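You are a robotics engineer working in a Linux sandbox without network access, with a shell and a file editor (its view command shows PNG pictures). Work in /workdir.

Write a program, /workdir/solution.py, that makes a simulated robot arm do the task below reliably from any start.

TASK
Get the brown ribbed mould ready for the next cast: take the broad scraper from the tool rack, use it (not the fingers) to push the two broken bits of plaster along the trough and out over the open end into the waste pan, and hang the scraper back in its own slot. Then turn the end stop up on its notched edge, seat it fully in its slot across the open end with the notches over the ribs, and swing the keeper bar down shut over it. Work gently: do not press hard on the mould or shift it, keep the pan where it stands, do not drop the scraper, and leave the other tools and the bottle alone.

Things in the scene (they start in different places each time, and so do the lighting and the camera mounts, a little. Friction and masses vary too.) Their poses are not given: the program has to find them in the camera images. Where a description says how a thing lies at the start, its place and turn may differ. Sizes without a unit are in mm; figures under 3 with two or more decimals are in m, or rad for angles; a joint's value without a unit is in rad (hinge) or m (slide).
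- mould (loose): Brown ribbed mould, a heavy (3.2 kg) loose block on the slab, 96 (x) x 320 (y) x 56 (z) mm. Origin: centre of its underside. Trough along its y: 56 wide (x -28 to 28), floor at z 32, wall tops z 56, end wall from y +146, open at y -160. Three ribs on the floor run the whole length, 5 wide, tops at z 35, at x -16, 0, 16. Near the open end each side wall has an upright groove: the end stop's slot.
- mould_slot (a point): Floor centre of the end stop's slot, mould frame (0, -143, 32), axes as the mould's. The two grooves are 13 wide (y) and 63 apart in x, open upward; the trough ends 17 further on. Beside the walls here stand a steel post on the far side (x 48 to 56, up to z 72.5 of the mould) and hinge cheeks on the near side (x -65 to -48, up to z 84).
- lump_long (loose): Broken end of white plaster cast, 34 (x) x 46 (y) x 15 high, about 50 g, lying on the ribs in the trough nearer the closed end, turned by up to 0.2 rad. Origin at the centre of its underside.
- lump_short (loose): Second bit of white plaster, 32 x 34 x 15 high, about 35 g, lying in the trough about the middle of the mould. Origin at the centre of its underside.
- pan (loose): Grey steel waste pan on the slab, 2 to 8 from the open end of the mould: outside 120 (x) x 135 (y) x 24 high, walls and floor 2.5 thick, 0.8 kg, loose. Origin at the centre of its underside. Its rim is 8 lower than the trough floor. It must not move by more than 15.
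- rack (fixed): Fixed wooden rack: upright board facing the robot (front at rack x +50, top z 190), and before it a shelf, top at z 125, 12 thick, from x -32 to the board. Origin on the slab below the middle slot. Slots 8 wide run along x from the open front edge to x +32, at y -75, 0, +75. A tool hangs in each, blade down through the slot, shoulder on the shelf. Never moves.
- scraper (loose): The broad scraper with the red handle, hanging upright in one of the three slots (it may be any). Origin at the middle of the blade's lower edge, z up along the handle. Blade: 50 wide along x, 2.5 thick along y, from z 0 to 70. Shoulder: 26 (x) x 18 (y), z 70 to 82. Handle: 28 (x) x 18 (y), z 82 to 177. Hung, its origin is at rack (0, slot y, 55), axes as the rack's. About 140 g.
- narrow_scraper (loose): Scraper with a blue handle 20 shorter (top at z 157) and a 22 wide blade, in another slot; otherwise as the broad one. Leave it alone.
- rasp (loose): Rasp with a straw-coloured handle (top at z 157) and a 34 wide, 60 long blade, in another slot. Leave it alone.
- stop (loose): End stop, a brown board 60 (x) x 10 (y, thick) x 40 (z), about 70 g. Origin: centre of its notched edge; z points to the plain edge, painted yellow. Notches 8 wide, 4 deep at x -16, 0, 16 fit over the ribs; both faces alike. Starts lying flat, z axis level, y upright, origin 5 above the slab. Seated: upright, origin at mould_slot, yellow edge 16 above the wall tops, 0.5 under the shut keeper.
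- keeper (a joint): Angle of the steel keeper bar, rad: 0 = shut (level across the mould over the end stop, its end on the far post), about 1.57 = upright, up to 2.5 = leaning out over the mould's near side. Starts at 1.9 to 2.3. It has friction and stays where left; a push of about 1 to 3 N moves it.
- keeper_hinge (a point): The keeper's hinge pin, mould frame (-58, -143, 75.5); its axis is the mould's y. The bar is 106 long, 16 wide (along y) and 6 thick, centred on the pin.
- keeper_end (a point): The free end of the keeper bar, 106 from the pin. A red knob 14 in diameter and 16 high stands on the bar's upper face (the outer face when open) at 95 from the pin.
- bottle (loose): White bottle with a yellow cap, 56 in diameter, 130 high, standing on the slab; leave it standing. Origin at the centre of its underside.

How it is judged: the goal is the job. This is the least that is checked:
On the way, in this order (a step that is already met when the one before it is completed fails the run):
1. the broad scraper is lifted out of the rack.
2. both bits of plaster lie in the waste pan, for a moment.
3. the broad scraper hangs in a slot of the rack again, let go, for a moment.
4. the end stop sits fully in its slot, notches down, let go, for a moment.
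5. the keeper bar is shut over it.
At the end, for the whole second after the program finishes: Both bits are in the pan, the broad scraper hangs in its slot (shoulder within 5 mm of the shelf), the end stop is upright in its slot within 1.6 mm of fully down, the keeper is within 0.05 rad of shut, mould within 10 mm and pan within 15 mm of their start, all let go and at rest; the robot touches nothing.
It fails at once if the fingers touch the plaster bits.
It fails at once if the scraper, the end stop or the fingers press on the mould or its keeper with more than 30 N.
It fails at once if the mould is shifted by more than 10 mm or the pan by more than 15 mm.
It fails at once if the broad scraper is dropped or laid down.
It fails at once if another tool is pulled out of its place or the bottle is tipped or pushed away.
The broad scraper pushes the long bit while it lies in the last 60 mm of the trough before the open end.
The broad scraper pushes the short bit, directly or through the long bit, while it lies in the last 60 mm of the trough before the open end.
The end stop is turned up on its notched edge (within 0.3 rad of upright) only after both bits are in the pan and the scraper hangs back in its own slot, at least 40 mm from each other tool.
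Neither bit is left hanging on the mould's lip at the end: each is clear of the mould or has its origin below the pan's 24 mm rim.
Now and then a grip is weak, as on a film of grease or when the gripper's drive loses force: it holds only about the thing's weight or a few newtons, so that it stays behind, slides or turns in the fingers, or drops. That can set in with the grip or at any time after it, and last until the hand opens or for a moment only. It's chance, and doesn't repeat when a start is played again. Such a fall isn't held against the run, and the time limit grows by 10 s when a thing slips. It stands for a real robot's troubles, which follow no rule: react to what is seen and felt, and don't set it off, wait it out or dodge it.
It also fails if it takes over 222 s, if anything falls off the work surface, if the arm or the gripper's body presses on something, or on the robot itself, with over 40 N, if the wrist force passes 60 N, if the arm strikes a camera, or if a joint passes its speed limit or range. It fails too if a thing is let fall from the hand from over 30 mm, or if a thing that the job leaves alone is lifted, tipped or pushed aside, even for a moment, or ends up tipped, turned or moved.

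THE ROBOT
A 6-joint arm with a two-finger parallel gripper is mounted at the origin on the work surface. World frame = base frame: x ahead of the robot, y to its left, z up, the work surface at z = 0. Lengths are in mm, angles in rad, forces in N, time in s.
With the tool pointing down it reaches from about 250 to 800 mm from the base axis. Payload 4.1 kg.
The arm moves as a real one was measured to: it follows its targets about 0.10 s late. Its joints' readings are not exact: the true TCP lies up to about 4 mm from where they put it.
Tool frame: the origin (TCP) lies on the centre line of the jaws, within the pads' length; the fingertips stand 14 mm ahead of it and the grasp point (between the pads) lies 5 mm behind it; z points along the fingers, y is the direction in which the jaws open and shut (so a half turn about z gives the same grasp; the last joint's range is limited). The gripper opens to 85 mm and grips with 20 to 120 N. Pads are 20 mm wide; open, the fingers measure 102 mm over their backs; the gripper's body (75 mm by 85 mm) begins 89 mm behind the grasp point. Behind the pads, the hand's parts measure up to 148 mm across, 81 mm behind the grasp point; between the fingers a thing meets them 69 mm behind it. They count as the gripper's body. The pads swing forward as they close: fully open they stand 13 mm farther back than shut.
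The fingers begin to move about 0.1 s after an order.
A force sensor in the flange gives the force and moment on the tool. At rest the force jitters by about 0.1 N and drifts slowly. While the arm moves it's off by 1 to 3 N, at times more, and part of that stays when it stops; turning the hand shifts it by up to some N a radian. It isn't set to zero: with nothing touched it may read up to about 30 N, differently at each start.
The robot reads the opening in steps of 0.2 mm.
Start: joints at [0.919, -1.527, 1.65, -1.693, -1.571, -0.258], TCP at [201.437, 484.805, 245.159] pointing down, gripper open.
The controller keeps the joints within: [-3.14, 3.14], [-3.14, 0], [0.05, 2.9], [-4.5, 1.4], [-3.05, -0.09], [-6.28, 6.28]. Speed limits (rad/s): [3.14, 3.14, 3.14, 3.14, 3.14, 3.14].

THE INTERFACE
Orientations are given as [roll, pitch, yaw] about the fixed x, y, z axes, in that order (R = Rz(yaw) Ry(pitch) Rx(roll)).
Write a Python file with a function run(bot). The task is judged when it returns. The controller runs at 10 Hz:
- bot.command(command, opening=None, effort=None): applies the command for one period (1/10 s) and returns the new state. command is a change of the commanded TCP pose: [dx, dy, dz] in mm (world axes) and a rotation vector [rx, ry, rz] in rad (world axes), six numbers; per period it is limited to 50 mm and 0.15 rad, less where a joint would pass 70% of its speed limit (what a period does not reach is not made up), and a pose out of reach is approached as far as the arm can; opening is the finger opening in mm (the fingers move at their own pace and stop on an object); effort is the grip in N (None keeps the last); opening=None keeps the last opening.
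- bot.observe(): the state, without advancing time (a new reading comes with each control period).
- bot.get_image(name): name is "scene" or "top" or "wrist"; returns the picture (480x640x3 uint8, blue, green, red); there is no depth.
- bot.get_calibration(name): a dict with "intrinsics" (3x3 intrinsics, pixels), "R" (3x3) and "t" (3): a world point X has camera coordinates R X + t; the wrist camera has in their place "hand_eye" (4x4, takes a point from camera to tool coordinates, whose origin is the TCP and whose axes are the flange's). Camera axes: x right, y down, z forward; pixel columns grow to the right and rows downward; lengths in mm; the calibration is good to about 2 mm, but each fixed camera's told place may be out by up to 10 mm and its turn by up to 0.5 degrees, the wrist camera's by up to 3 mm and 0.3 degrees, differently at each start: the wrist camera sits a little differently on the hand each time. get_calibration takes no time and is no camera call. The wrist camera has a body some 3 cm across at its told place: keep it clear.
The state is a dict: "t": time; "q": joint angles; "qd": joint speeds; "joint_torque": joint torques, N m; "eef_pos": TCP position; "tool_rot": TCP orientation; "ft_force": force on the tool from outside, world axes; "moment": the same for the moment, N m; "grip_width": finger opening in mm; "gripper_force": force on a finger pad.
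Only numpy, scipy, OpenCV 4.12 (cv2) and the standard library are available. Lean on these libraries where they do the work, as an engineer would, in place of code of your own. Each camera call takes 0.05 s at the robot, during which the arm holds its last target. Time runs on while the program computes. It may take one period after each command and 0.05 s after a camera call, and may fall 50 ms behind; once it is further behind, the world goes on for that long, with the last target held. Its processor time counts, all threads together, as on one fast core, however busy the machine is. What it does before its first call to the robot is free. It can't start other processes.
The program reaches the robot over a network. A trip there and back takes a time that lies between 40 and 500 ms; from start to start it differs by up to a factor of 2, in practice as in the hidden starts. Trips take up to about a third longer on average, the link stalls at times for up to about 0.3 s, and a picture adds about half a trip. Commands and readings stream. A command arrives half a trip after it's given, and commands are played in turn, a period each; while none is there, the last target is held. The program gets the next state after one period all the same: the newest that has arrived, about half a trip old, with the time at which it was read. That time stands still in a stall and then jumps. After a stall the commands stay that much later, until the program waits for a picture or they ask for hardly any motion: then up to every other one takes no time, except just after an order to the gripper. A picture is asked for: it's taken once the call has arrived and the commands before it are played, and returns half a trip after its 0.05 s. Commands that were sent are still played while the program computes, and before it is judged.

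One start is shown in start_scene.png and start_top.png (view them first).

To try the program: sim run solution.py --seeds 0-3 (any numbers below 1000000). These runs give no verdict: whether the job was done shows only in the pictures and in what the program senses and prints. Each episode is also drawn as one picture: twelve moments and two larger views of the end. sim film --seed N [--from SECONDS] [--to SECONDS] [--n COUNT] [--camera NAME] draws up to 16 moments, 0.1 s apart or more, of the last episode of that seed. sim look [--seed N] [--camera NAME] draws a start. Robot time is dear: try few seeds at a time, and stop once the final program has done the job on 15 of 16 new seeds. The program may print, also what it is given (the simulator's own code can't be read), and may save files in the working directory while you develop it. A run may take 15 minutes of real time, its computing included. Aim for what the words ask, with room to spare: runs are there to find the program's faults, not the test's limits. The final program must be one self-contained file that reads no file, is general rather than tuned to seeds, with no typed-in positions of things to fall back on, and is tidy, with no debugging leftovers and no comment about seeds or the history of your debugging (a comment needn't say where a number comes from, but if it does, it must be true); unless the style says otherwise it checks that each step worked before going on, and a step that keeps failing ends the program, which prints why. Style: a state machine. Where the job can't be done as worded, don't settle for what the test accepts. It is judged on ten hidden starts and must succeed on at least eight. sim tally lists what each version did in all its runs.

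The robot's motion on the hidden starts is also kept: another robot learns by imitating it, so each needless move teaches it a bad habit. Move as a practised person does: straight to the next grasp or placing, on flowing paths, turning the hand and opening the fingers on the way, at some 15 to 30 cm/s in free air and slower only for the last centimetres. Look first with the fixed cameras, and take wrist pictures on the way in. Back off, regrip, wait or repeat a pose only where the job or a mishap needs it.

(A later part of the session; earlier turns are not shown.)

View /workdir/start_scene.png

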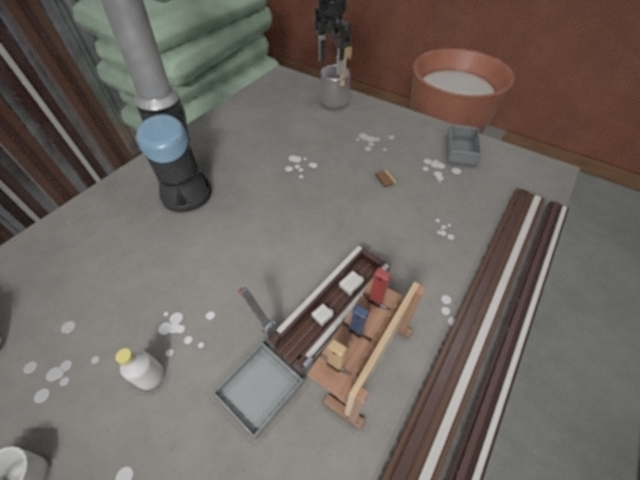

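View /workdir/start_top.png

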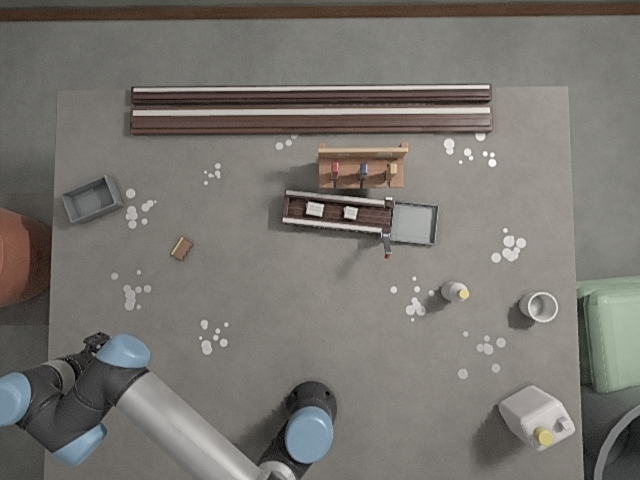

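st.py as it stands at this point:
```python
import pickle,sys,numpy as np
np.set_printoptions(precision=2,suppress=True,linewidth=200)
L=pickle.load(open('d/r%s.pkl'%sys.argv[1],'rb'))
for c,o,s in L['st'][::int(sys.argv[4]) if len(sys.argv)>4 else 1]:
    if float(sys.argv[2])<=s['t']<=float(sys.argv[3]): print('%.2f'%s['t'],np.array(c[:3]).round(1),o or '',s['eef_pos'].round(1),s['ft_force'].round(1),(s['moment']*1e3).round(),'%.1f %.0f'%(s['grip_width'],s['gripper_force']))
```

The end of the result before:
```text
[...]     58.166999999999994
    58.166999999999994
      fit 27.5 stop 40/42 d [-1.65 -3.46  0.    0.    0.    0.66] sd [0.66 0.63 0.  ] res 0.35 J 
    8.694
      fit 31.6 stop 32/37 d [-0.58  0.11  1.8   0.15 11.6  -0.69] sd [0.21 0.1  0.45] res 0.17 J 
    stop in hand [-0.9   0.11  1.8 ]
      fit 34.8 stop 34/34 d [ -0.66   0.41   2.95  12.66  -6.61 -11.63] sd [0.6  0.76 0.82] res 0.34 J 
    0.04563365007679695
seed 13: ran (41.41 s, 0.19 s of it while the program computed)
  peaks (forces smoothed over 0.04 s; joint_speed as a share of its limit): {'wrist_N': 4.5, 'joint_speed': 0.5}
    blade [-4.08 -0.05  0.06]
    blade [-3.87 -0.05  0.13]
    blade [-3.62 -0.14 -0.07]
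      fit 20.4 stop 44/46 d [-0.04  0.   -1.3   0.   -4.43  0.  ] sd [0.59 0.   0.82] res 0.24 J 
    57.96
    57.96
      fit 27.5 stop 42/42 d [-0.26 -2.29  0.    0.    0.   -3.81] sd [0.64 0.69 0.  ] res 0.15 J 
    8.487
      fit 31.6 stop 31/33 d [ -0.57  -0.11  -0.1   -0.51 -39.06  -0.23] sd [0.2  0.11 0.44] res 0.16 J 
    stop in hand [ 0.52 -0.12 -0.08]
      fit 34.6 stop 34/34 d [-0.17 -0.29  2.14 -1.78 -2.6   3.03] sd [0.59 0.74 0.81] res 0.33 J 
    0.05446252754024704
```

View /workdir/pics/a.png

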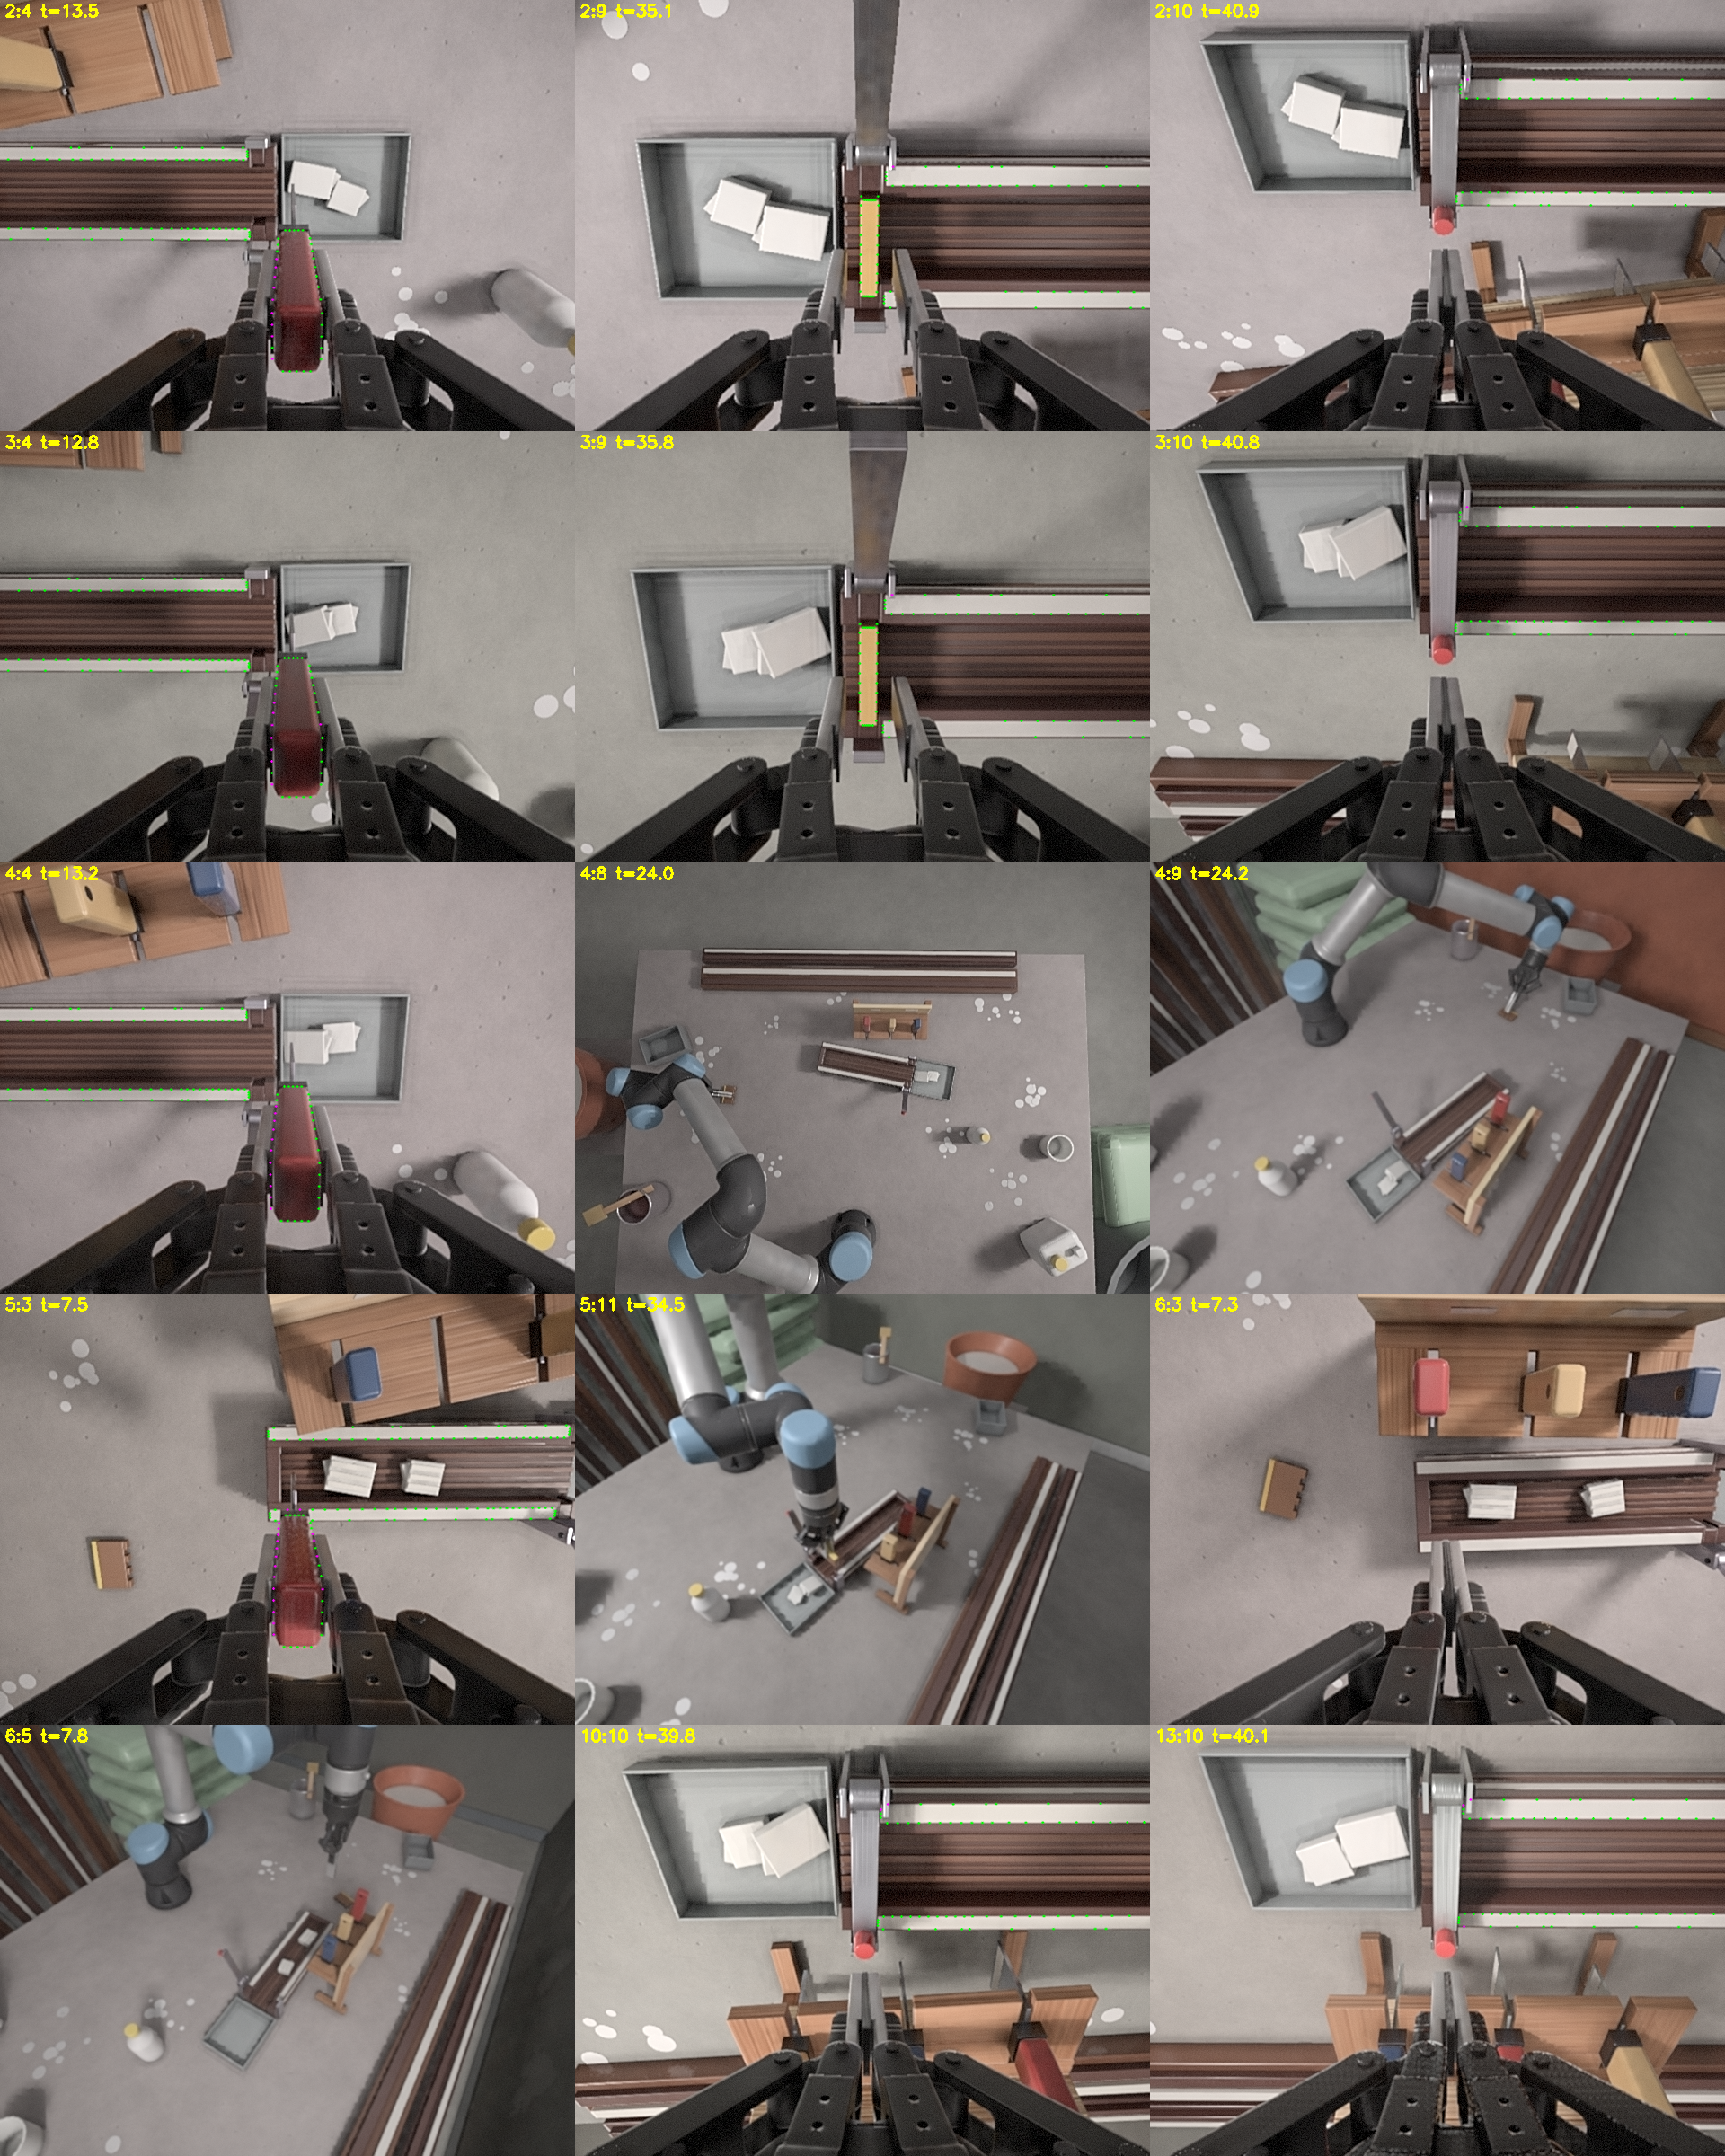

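```bash
cd /workdir; sim film --seed 4 --from 11.2 --to 12.7 --n 16 --camera wrist | awk '{print $2}' | xargs -I{} cp {} pics/b.png; python3 st.py 6 4.3 6.3; echo; python3 st.py 4 21.9 23.1; echo; python3 st.py 5 29.3 32.6 2; python3 -c "
from dev import *
o=[]
for s in (1,2,3,4,5,10,13,3):
  L=pickle.load(open('d/r%d.pkl'%s,'rb')); f=[f for f in L['fits'] if f[0]==4 and f[1]=='mould'][0]; v=View(L['pics'][4][1],L['wrist']['intrinsics'],f[8]); o.append(v.plan(f[9]@frame(z=24),np.arange(-65,65,.3),np.arange(-310,-130,.3)))
cv2.imwrite('pics/a.png',np.vstack([np.hstack(o[:4]),np.hstack(o[4:])]))"
```

View /workdir/pics/b.png

View /workdir/pics/a.png

```text
4.35 [-0.  -0.  -9.5]  [609.1 138.6 209.9] [-4.4 13.7  2.2] [ 323.  173. -411.] 44.1 0
4.45 [-0.  -0.  -3.2]  [609.  138.6 197.2] [-4.3 13.6  1.3] [ 332.  162. -406.] 44.1 0
4.55 [-0. -0. -0.]  [608.9 138.6 186.6] [-5.  13.1  1.4] [ 322.  186. -427.] 44.1 0
4.65 [0. 0. 0.]  [608.8 138.6 180.9] [-4.7 12.9  1.6] [ 320.  170. -417.] 44.1 0
4.74 [0. 0. 0.]  [608.8 138.6 179.5] [-4.7 12.9  1.9] [ 326.  170. -421.] 38.1 0
4.85 [0. 0. 0.]  [608.9 138.6 179.3] [-4.9 12.8  2. ] [ 329.  177. -419.] 21.9 0
4.93 [0. 0. 0.]  [608.9 138.6 179.4] [-4.8 12.7  2.6] [ 321.  171. -417.] 17.4 29
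5.05 [0. 0. 0.]  [608.9 138.6 179.4] [-4.9 12.9  2.6] [ 328.  159. -420.] 17.4 29
5.13 [0.  0.  3.2]  [608.9 138.6 179.4] [-4.8 12.8  1.4] [ 356.  172. -421.] 17.8 13
5.25 [-0.1 -0.  10.2]  [608.8 138.6 179.4] [-4.9 12.6  0.8] [ 308.  166. -417.] 17.8 6
5.35 [ 0.1  0.  15.9]  [608.8 138.6 181.5] [-4.7 13.   0.1] [ 337.  182. -440.] 17.8 6
5.45 [ 0.1  0.  19.8]  [608.7 138.6 189. ] [-4.2 12.9  0.3] [ 358.  179. -414.] 17.8 5
5.54 [-3.6 -0.  18.8]  [608.8 138.7 201.2] [-4.3 12.6  1.3] [ 393.  151. -408.] 17.8 4
5.63 [-12.8  -0.2  10.7]  [608.9 138.7 217.4] [-3.5 13.6  1.1] [ 417.  106. -398.] 17.8 6
5.75 [-22.1  -0.3   1.8]  [606.5 138.6 239.4] [-3.9 13.2  2.2] [ 341.  -29. -427.] 17.4 6
5.84 [-26.5  -1.3   0. ]  [598.1 138.4 252.1] [-3.2 12.9  2.4] [ 341.  -26. -403.] 5.8 0
5.95 [-14.   -5.1  -0.5]  [578.8 138.1 258.6] [-3.  13.8  2.2] [ 371.   23. -414.] 0.0 0
6.05 [-7.1 -2.2 -0.5]  [554.7 137.1 259.8] [-5.7 13.4  2.5] [ 407.  355. -409.] 0.0 0
6.15 [0 0 0]  [536.5 133.7 259.8] [-5.6 13.1  1.8] [ 320.  323. -404.] 0.0 0
6.26 [0 0 0]  [525.9 130.5 259.3] [-5.5 13.2  2.3] [ 288.  321. -415.] 0.0 0

21.93 [0. 0. 0.]  [453.5 440.6  14. ] [-10.3   3.2  -1.8] [ 769.  289. -187.] 58.2 22
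22.02 [0. 0. 0.]  [453.5 440.6  14. ] [-10.3   3.2  -1.7] [ 781.  282. -194.] 58.2 22
22.12 [0.  0.  3.1]  [453.5 440.6  13.8] [-9.9  2.5 -5.7] [1370.  110. -161.] 59.8 2
22.23 [0.  0.  9.7]  [453.4 440.5  14.2] [-9.5  2.7 -6. ] [1388.   57. -119.] 59.8 2
22.32 [-0.  -0.   6.6]  [453.4 440.4  18. ] [-9.8  2.5 -7.3] [1443.   54. -132.] 59.8 2
22.43 [-0.1 -0.   1.3]  [453.5 440.6  26.4] [-9.6  3.5 -6.7] [1368.  104. -156.] 48.4 0
22.52 [ 0.1 -0.2  0.1]  [453.5 440.8  31.7] [-10.    3.   -6.1] [1309.  117. -150.] 26.7 0
22.62 [-0.  -0.1  0.2]  [453.4 440.6  33.8] [-10.1   2.8  -5.7] [1231.  119. -148.] 2.5 0
22.73 [0 0 0]  [453.5 440.3  34.6] [-10.    2.1  -5.2] [1111.  138. -117.] 0.0 0
22.82 [0 0 0]  [453.5 440.1  35. ] [-10.2   2.2  -5.6] [1062.  143. -115.] 0.0 0
22.93 [0 0 0]  [453.5 440.2  35. ] [-9.8  2.  -6. ] [1112.  146. -110.] 0.0 0
23.02 [0 0 0]  [453.5 440.2  34.8] [-9.4  2.7 -5.8] [1117.  137. -104.] 0.0 0

29.42 [0. 0. 0.]  [482.8 337.1  30.6] [  1.7 -16.9  -2.8] [-955.  -56. -206.] 25.3 0
29.62 [0. 0. 0.]  [483.  337.1  30.5] [  1.2 -16.7  -1.2] [-958.  -34. -217.] 8.7 23
29.82 [0. 0. 3.]  [483.  337.1  30.5] [  1.2 -16.8  -1.3] [-968.  -20. -220.] 8.7 23
30.03 [-0.  -0.  15.1]  [482.7 337.   32.5] [  1.8 -16.9  -4.1] [-935.  -70. -190.] 8.7 23
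30.23 [ 0.4 -5.6 22.7]  [482.8 337.1  51.2] [  1.5 -15.5  -3.9] [-900.  -46. -212.] 8.7 23
30.43 [  1.5 -23.7   4.8]  [483.4 333.7  91.1] [  1.1 -14.7  -2.4] [-714.   -8. -211.] 8.1 27
30.62 [  2.3 -26.9   0.3]  [485.6 304.2 117.9] [  1.6 -14.9  -1.6] [-807.  -22. -208.] 8.1 27
30.82 [  2.  -27.    0.2]  [489.5 252.5 121.1] [  2.1 -16.7  -2.6] [-899.  -50. -198.] 8.1 27
31.02 [  1.8 -27.    0. ]  [493.4 200.8 121.5] [  2.3 -16.5  -2.7] [-899.  -53. -193.] 8.1 27
31.23 [  1.5 -27.   -0.3]  [497.5 144.6 121.7] [  1.8 -17.6  -3.3] [-917.  -55. -198.] 8.1 27
31.43 [  1.1 -27.1  -0.6]  [500.8  90.5 121.4] [  1.7 -16.   -3.3] [-918.  -42. -209.] 8.1 27
31.61 [  0.7 -27.   -1.4]  [503.2  41.  120.6] [  1.7 -16.2  -3.4] [-888.  -57. -199.] 8.1 27
31.83 [  0.4 -27.1  -1.3]  [505.3 -19.9 118.5] [  2.3 -16.   -3.3] [-891.  -47. -195.] 8.1 27
32.02 [  0.3 -21.2  -1. ]  [506.5 -69.5 116.5] [  1.9 -15.8  -2.6] [-926.  -40. -214.] 8.1 27
32.23 [ 0.1 -9.1 -0.4]  [ 507.1 -123.6  114. ] [  2.4 -16.2  -3.8] [-1014.   -40.  -193.] 8.1 27
32.42 [ 0. -0.  0.]  [ 507.4 -151.9  112.7] [  1.5 -17.   -3.2] [-1087.   -48.  -210.] 8.1 27
```

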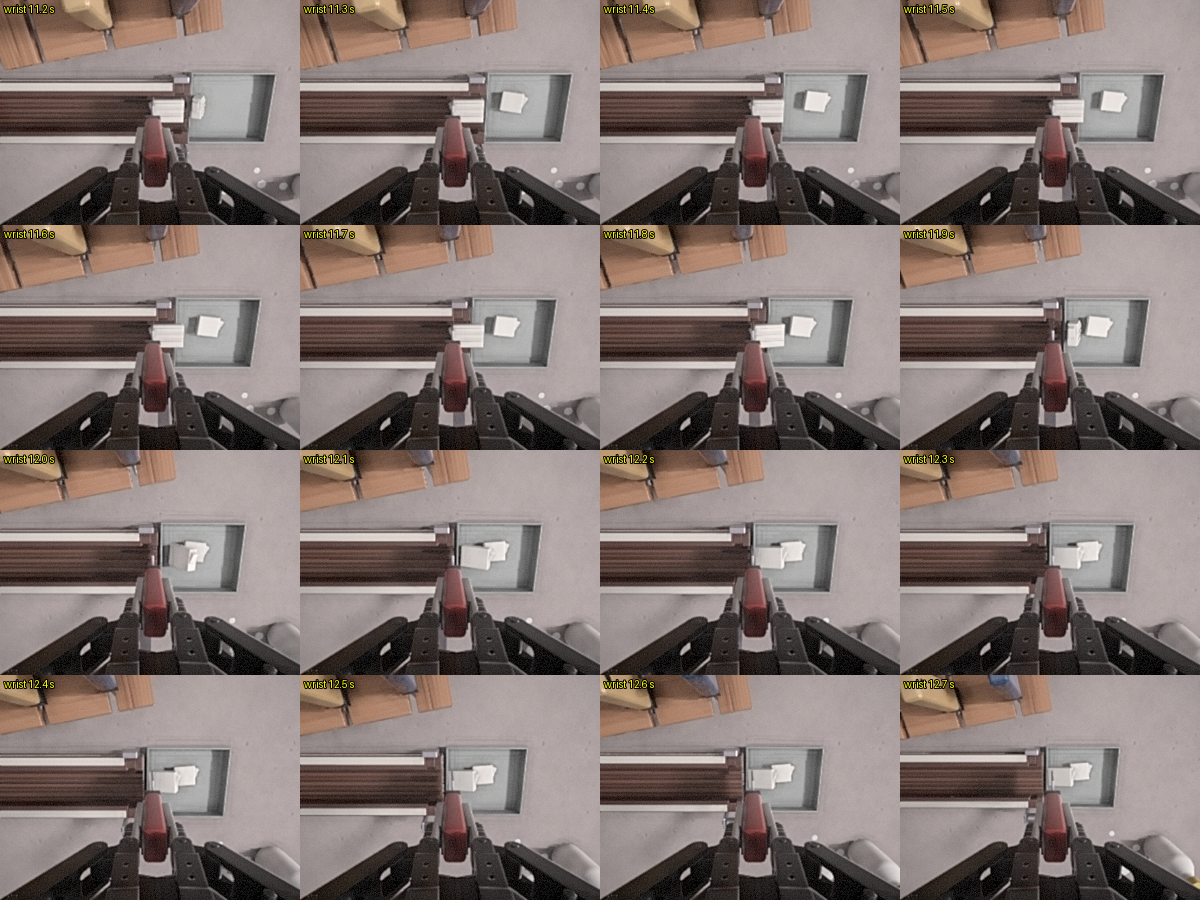

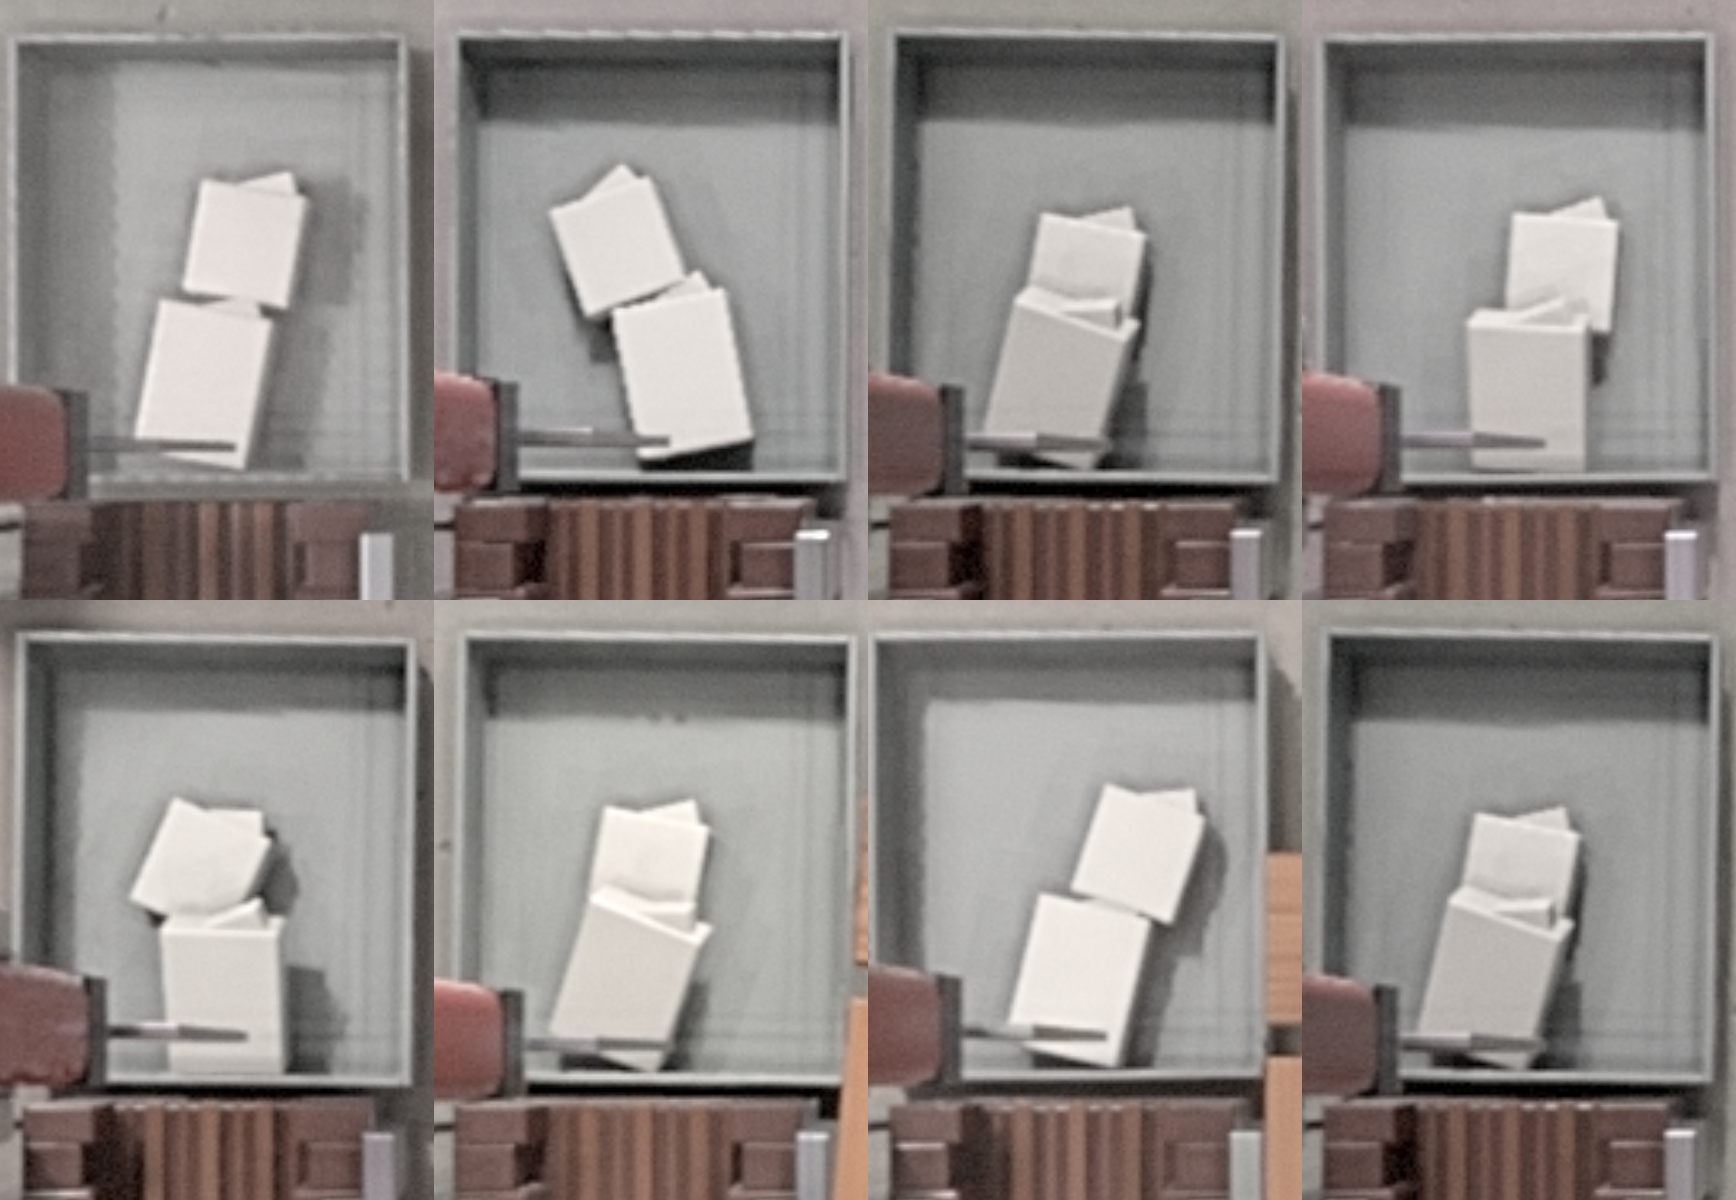

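```bash
cd /workdir; cp dev.py dev_old.py; cat > rp.py <<'E'
import dev_old as D, pickle, copy, io, contextlib
class Bot:
    def __init__(s,L): s.L=L; s.i=0; s.k=0; s.s=None
    def observe(s): return s.s or s.L['pics'][0][2]
    def command(s,*a): s.s=s.L['st'][min(s.i,len(s.L['st'])-1)][2]; s.i+=1; return s.s
    def get_calibration(s,n): return s.L[n]
    def get_image(s,n):
        _,im,s.s=s.L['pics'][s.k]; s.k+=1; s.i=sum(x[2]['t']<s.s['t'] for x in s.L['st']); return im
out=[]; f0=D.Scene.fit
def fit(self,name,*a,**k):
    out.append((seed,b.k-1,name,copy.deepcopy({k:v for k,v in self.__dict__.items() if k not in('arm','image')}),self.image.astype('u1'),self.arm.state)); return f0(self,name,*a,**k)
D.Scene.fit=fit
for seed in (1,2,3,4,5,6,10,13):
    b=Bot(pickle.load(open('d/r%d.pkl'%seed,'rb')))
    with contextlib.redirect_stdout(io.StringIO()):
        try: D._run(b)
        except Exception as e: pass
    print(seed,b.k)
pickle.dump(out,open('d/snaps.pkl','wb'))
E
python3 rp.py; cat > sn.py <<'E'
from dev import *
import types
def snaps(name,ks):
    for seed,k,n,d,im,st in pickle.load(open('d/snaps.pkl','rb')):
        if n==name and k in ks:
            s=Scene.__new__(Scene); s.__dict__=d; s.image=im.astype('f'); s.arm=types.SimpleNamespace(state=st,opening=st['grip_width']); yield seed,k,s
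def resid(s,name,E,R=4):
    o=Outline(E); px,n,sl=o.slopes(s.view(),s.world(name),R); pk=sl[:,1:-1].argmax(1)+1; a,b,c=(sl[np.arange(len(pk)),pk+k] for k in (-1,0,1))
    d=(pk+np.clip((a-c)/(2*(a-2*b+c)-1e-9),-1,1))/2-R; d=d*norm(o.points-s.eye(name),axis=1)/430
    return np.array([np.median(d[o.edge==k]) for k in range(len(E))])
E
python3 - <<'E'
from sn import *
for ks in ((2,),(3,5)):
  for seed,k,s in snaps('scraper',ks):
    E=handle_edges(s.eye('scraper')); E=[e for e in E if abs(e.a[1]-e.b[1])>1 or abs(e.a[0]-e.b[0])>1]
    if seed==1: print([np.round((e.a+e.b)/2) for e in E])
    E+=[e._replace(tint=ANY) for e in E if abs(e.a[1]-e.b[1])>1]+[Edge((13,-7,70),(13,7,70),(-1,0,0),ANY,4,.3)]
    print(seed,k,resid(s,'scraper',E))
for k in (7,8,9):
  for seed,k,s in snaps('stop',(k,)):
    E=[Edge((x*30,-3,40),(x*30,3,40),(-x,0,0),t,6,1) for t in (LIGHT,YELLOW) for x in (-1,1)]+[Edge((-27,y*5,40),(27,y*5,40),(0,-y,0),t,6,1) for t in (LIGHT,YELLOW) for y in (-1,1)]+[Edge((-30,-3,0),(-30,3,0),(1,0,0),t,6,1) for t in (ANY,WARM)]
    print(seed,k,resid(s,'stop',E,6 if k==7 else 4))
o=[];p=[]
for seed,k,s in snaps('stop',(8,)): o.append(cv2.resize(s.image[215:395,290:350],None,fx=5,fy=5,interpolation=cv2.INTER_CUBIC))
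for seed,k,s in snaps('mould',(10,)):
    s.fit('mould',mould_edges()); v=s.view(); a=np.linspace(0,6.28,24); F=keeper_frame(s['mould'],0); c=v.project(apply(F,(95,0,11))).astype(int)-30
    im=cv2.resize(s.image[c[1]:c[1]+60,c[0]:c[0]+60],None,fx=6,fy=6,interpolation=cv2.INTER_CUBIC)
    for z in (3,19):
        for q in v.project(apply(F,np.c_[95+7*np.cos(a),7*np.sin(a),z+0*a])): cv2.circle(im,tuple(((q-c+.5)*6).astype(int)),1,(0,255,0),-1)
    p.append(im)
cv2.imwrite('pics/a.png',np.clip(np.vstack([np.hstack(o),np.hstack(p)]),0,255).astype('u1'))
E
```

View /workdir/pics/a.png

```text
1 11
2 11
3 11
4 10
5 12
6 6
10 11
13 11
[array([ 0.,  9., 85.]), array([  0.,  -9., 174.]), array([-14.,   0., 175.]), array([14.,  0., 85.])]
1 2 [ 0.97 -0.4   0.81  0.14  0.4   0.35 -0.28]
2 2 [-0.5   1.54  0.72 -0.04  0.54 -2.15 -0.29]
3 2 [ 2.   -0.48  1.    0.13  0.76 -1.28  0.24]
4 2 [ 1.93 -0.59  1.27  0.35  1.02 -1.09 -0.15]
5 2 [ 1.2   0.34  1.26  0.13  1.12 -1.16  0.09]
6 2 [ 1.53 -0.55  0.85  0.5   0.55  0.37  1.97]
10 2 [ 2.05 -0.58  1.12  0.28  0.87 -1.2   0.14]
13 2 [ 0.08 -0.08  1.2   0.42  0.49 -1.48  0.41]
[array([  0.,   9., 174.]), array([  0.,  -9., 174.]), array([-13.,   0., 176.]), array([14.,  0., 84.])]
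1 3 [ 0.56  0.33 -0.49  1.31 -0.04  1.55 -2.18]
[array([  0.,   9., 174.]), array([  0.,  -9., 174.]), array([-13.,   0., 176.]), array([14.,  0., 84.])]
1 5 [ 0.79  0.23 -0.39  1.07 -0.06  1.41  0.4 ]
2 3 [ 0.09  0.35 -1.45  1.68 -1.45 -1.55  0.17]
2 5 [ 0.38 -0.08 -1.45  1.5  -1.45 -1.77  1.36]
3 3 [ 1.09 -0.16 -0.44  1.33 -0.34 -1.56  1.49]
3 5 [ 0.96  0.16 -0.45  1.36 -1.04 -1.79  1.21]
4 3 [ 0.87  0.04 -0.32  1.64 -0.59  1.59 -0.79]
4 5 [ 0.97  0.07 -0.5   1.27 -0.39 -1.79  1.13]
5 3 [0.6  0.32 1.1  1.42 1.33 1.25 1.52]
5 5 [ 0.62  0.38  1.08  1.11  1.38 -1.77  1.18]
10 3 [ 0.84  0.13 -0.46  1.49 -0.67 -1.57  1.55]
10 5 [ 0.95  0.18 -0.5   1.3  -0.32 -1.63  1.48]
13 3 [ 0.72  0.43  0.73  1.5   1.01 -1.41  1.69]
13 5 [ 0.85  0.4   0.74  1.18  0.99 -1.83  1.22]
1 7 [-2.42  1.22 -2.17  1.11 -1.96  1.71 -1.96  1.72 -1.19 -0.96]
2 7 [-0.67 -0.   -0.48  0.07 -1.74  1.75 -1.68  1.75 -1.39  0.5 ]
3 7 [-1.11  0.8  -1.47  0.83 -2.78  2.69 -2.77  2.58 -0.91  0.04]
5 7 [-1.51  0.91 -1.42  0.88 -1.69  1.56 -1.68  1.47 -0.59 -0.08]
10 7 [-1.74  1.17 -2.14  1.18 -2.61  3.14 -3.14  3.13 -3.12 -0.84]
13 7 [-0.26  0.04 -0.43 -0.   -2.41  2.35 -2.4   2.22  0.35  0.93]
1 8 [-1.19 -0.39 -1.18 -0.37  0.09 -0.57  0.02 -0.54  0.22  0.63]
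2 8 [-0.31  0.4  -0.7   0.37 -0.   -0.04  0.09 -0.13 -1.65 -1.95]
3 8 [-0.19  0.38 -0.5   0.11 -0.07 -0.58  0.12 -0.72  0.18 -0.91]
5 8 [-1.53 -1.17 -1.59  1.37  0.38 -0.43  0.81 -0.26 -1.7  -1.45]
10 8 [ 0.19 -0.51 -0.2  -0.48 -0.02 -0.69  0.05 -0.88 -0.49 -1.5 ]
13 8 [-1.41  0.28 -1.01  0.35 -0.05 -0.8   0.36 -0.52  0.03 -1.49]
1 9 [ 0.14 -0.84 -0.24 -0.91 -0.29 -0.17 -0.49 -0.22  2.35 -0.8 ]
2 9 [ 0.03 -0.51 -0.09 -0.58 -0.65 -0.   -0.6  -0.19  1.81 -1.49]
3 9 [-0.22 -0.45 -0.56 -0.52 -0.46 -0.03 -0.53 -0.24  2.4   0.3 ]
10 9 [-0.42 -0.56 -0.74 -0.63 -0.39 -0.35 -0.32 -0.44  2.43 -1.81]
13 9 [ 0.18 -0.78 -0.31 -0.85 -0.55  0.   -0.64 -0.1   2.4  -1.45]
  fit 39.1 mould 63/63 d [ 0.35 -0.01  0.    0.    0.    0.07] sd [0.33 0.57 0.  ] res 0.09 J [ 2.7  -1.24 -1.11  5.04 -0.26  8.5 ]
  fit 40.9 mould 62/63 d [ 0.12 -0.    0.    0.    0.   -0.02] sd [0.36 0.6  0.  ] res 0.12 J [-1.71 -1.29 -1.01  2.42 -0.84  6.94]
  fit 40.8 mould 62/63 d [0.13 0.03 0.   0.   0.   0.09] sd [0.35 0.58 0.  ] res 0.10 J [ 1.65 -0.44 -2.94  7.01 -0.08  8.36]
  fit 39.8 mould 62/64 d [0.33 0.03 0.   0.   0.   0.09] sd [0.38 0.63 0.  ] res 0.13 J [ 0.67 -2.   -2.03  8.12  1.21  7.1 ]
  fit 40.1 mould 60/63 d [0.35 0.04 0.   0.   0.   0.15] sd [0.37 0.6  0.  ] res 0.16 J [ 1.43  0.75 -2.52  6.79  0.75  9.36]
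```

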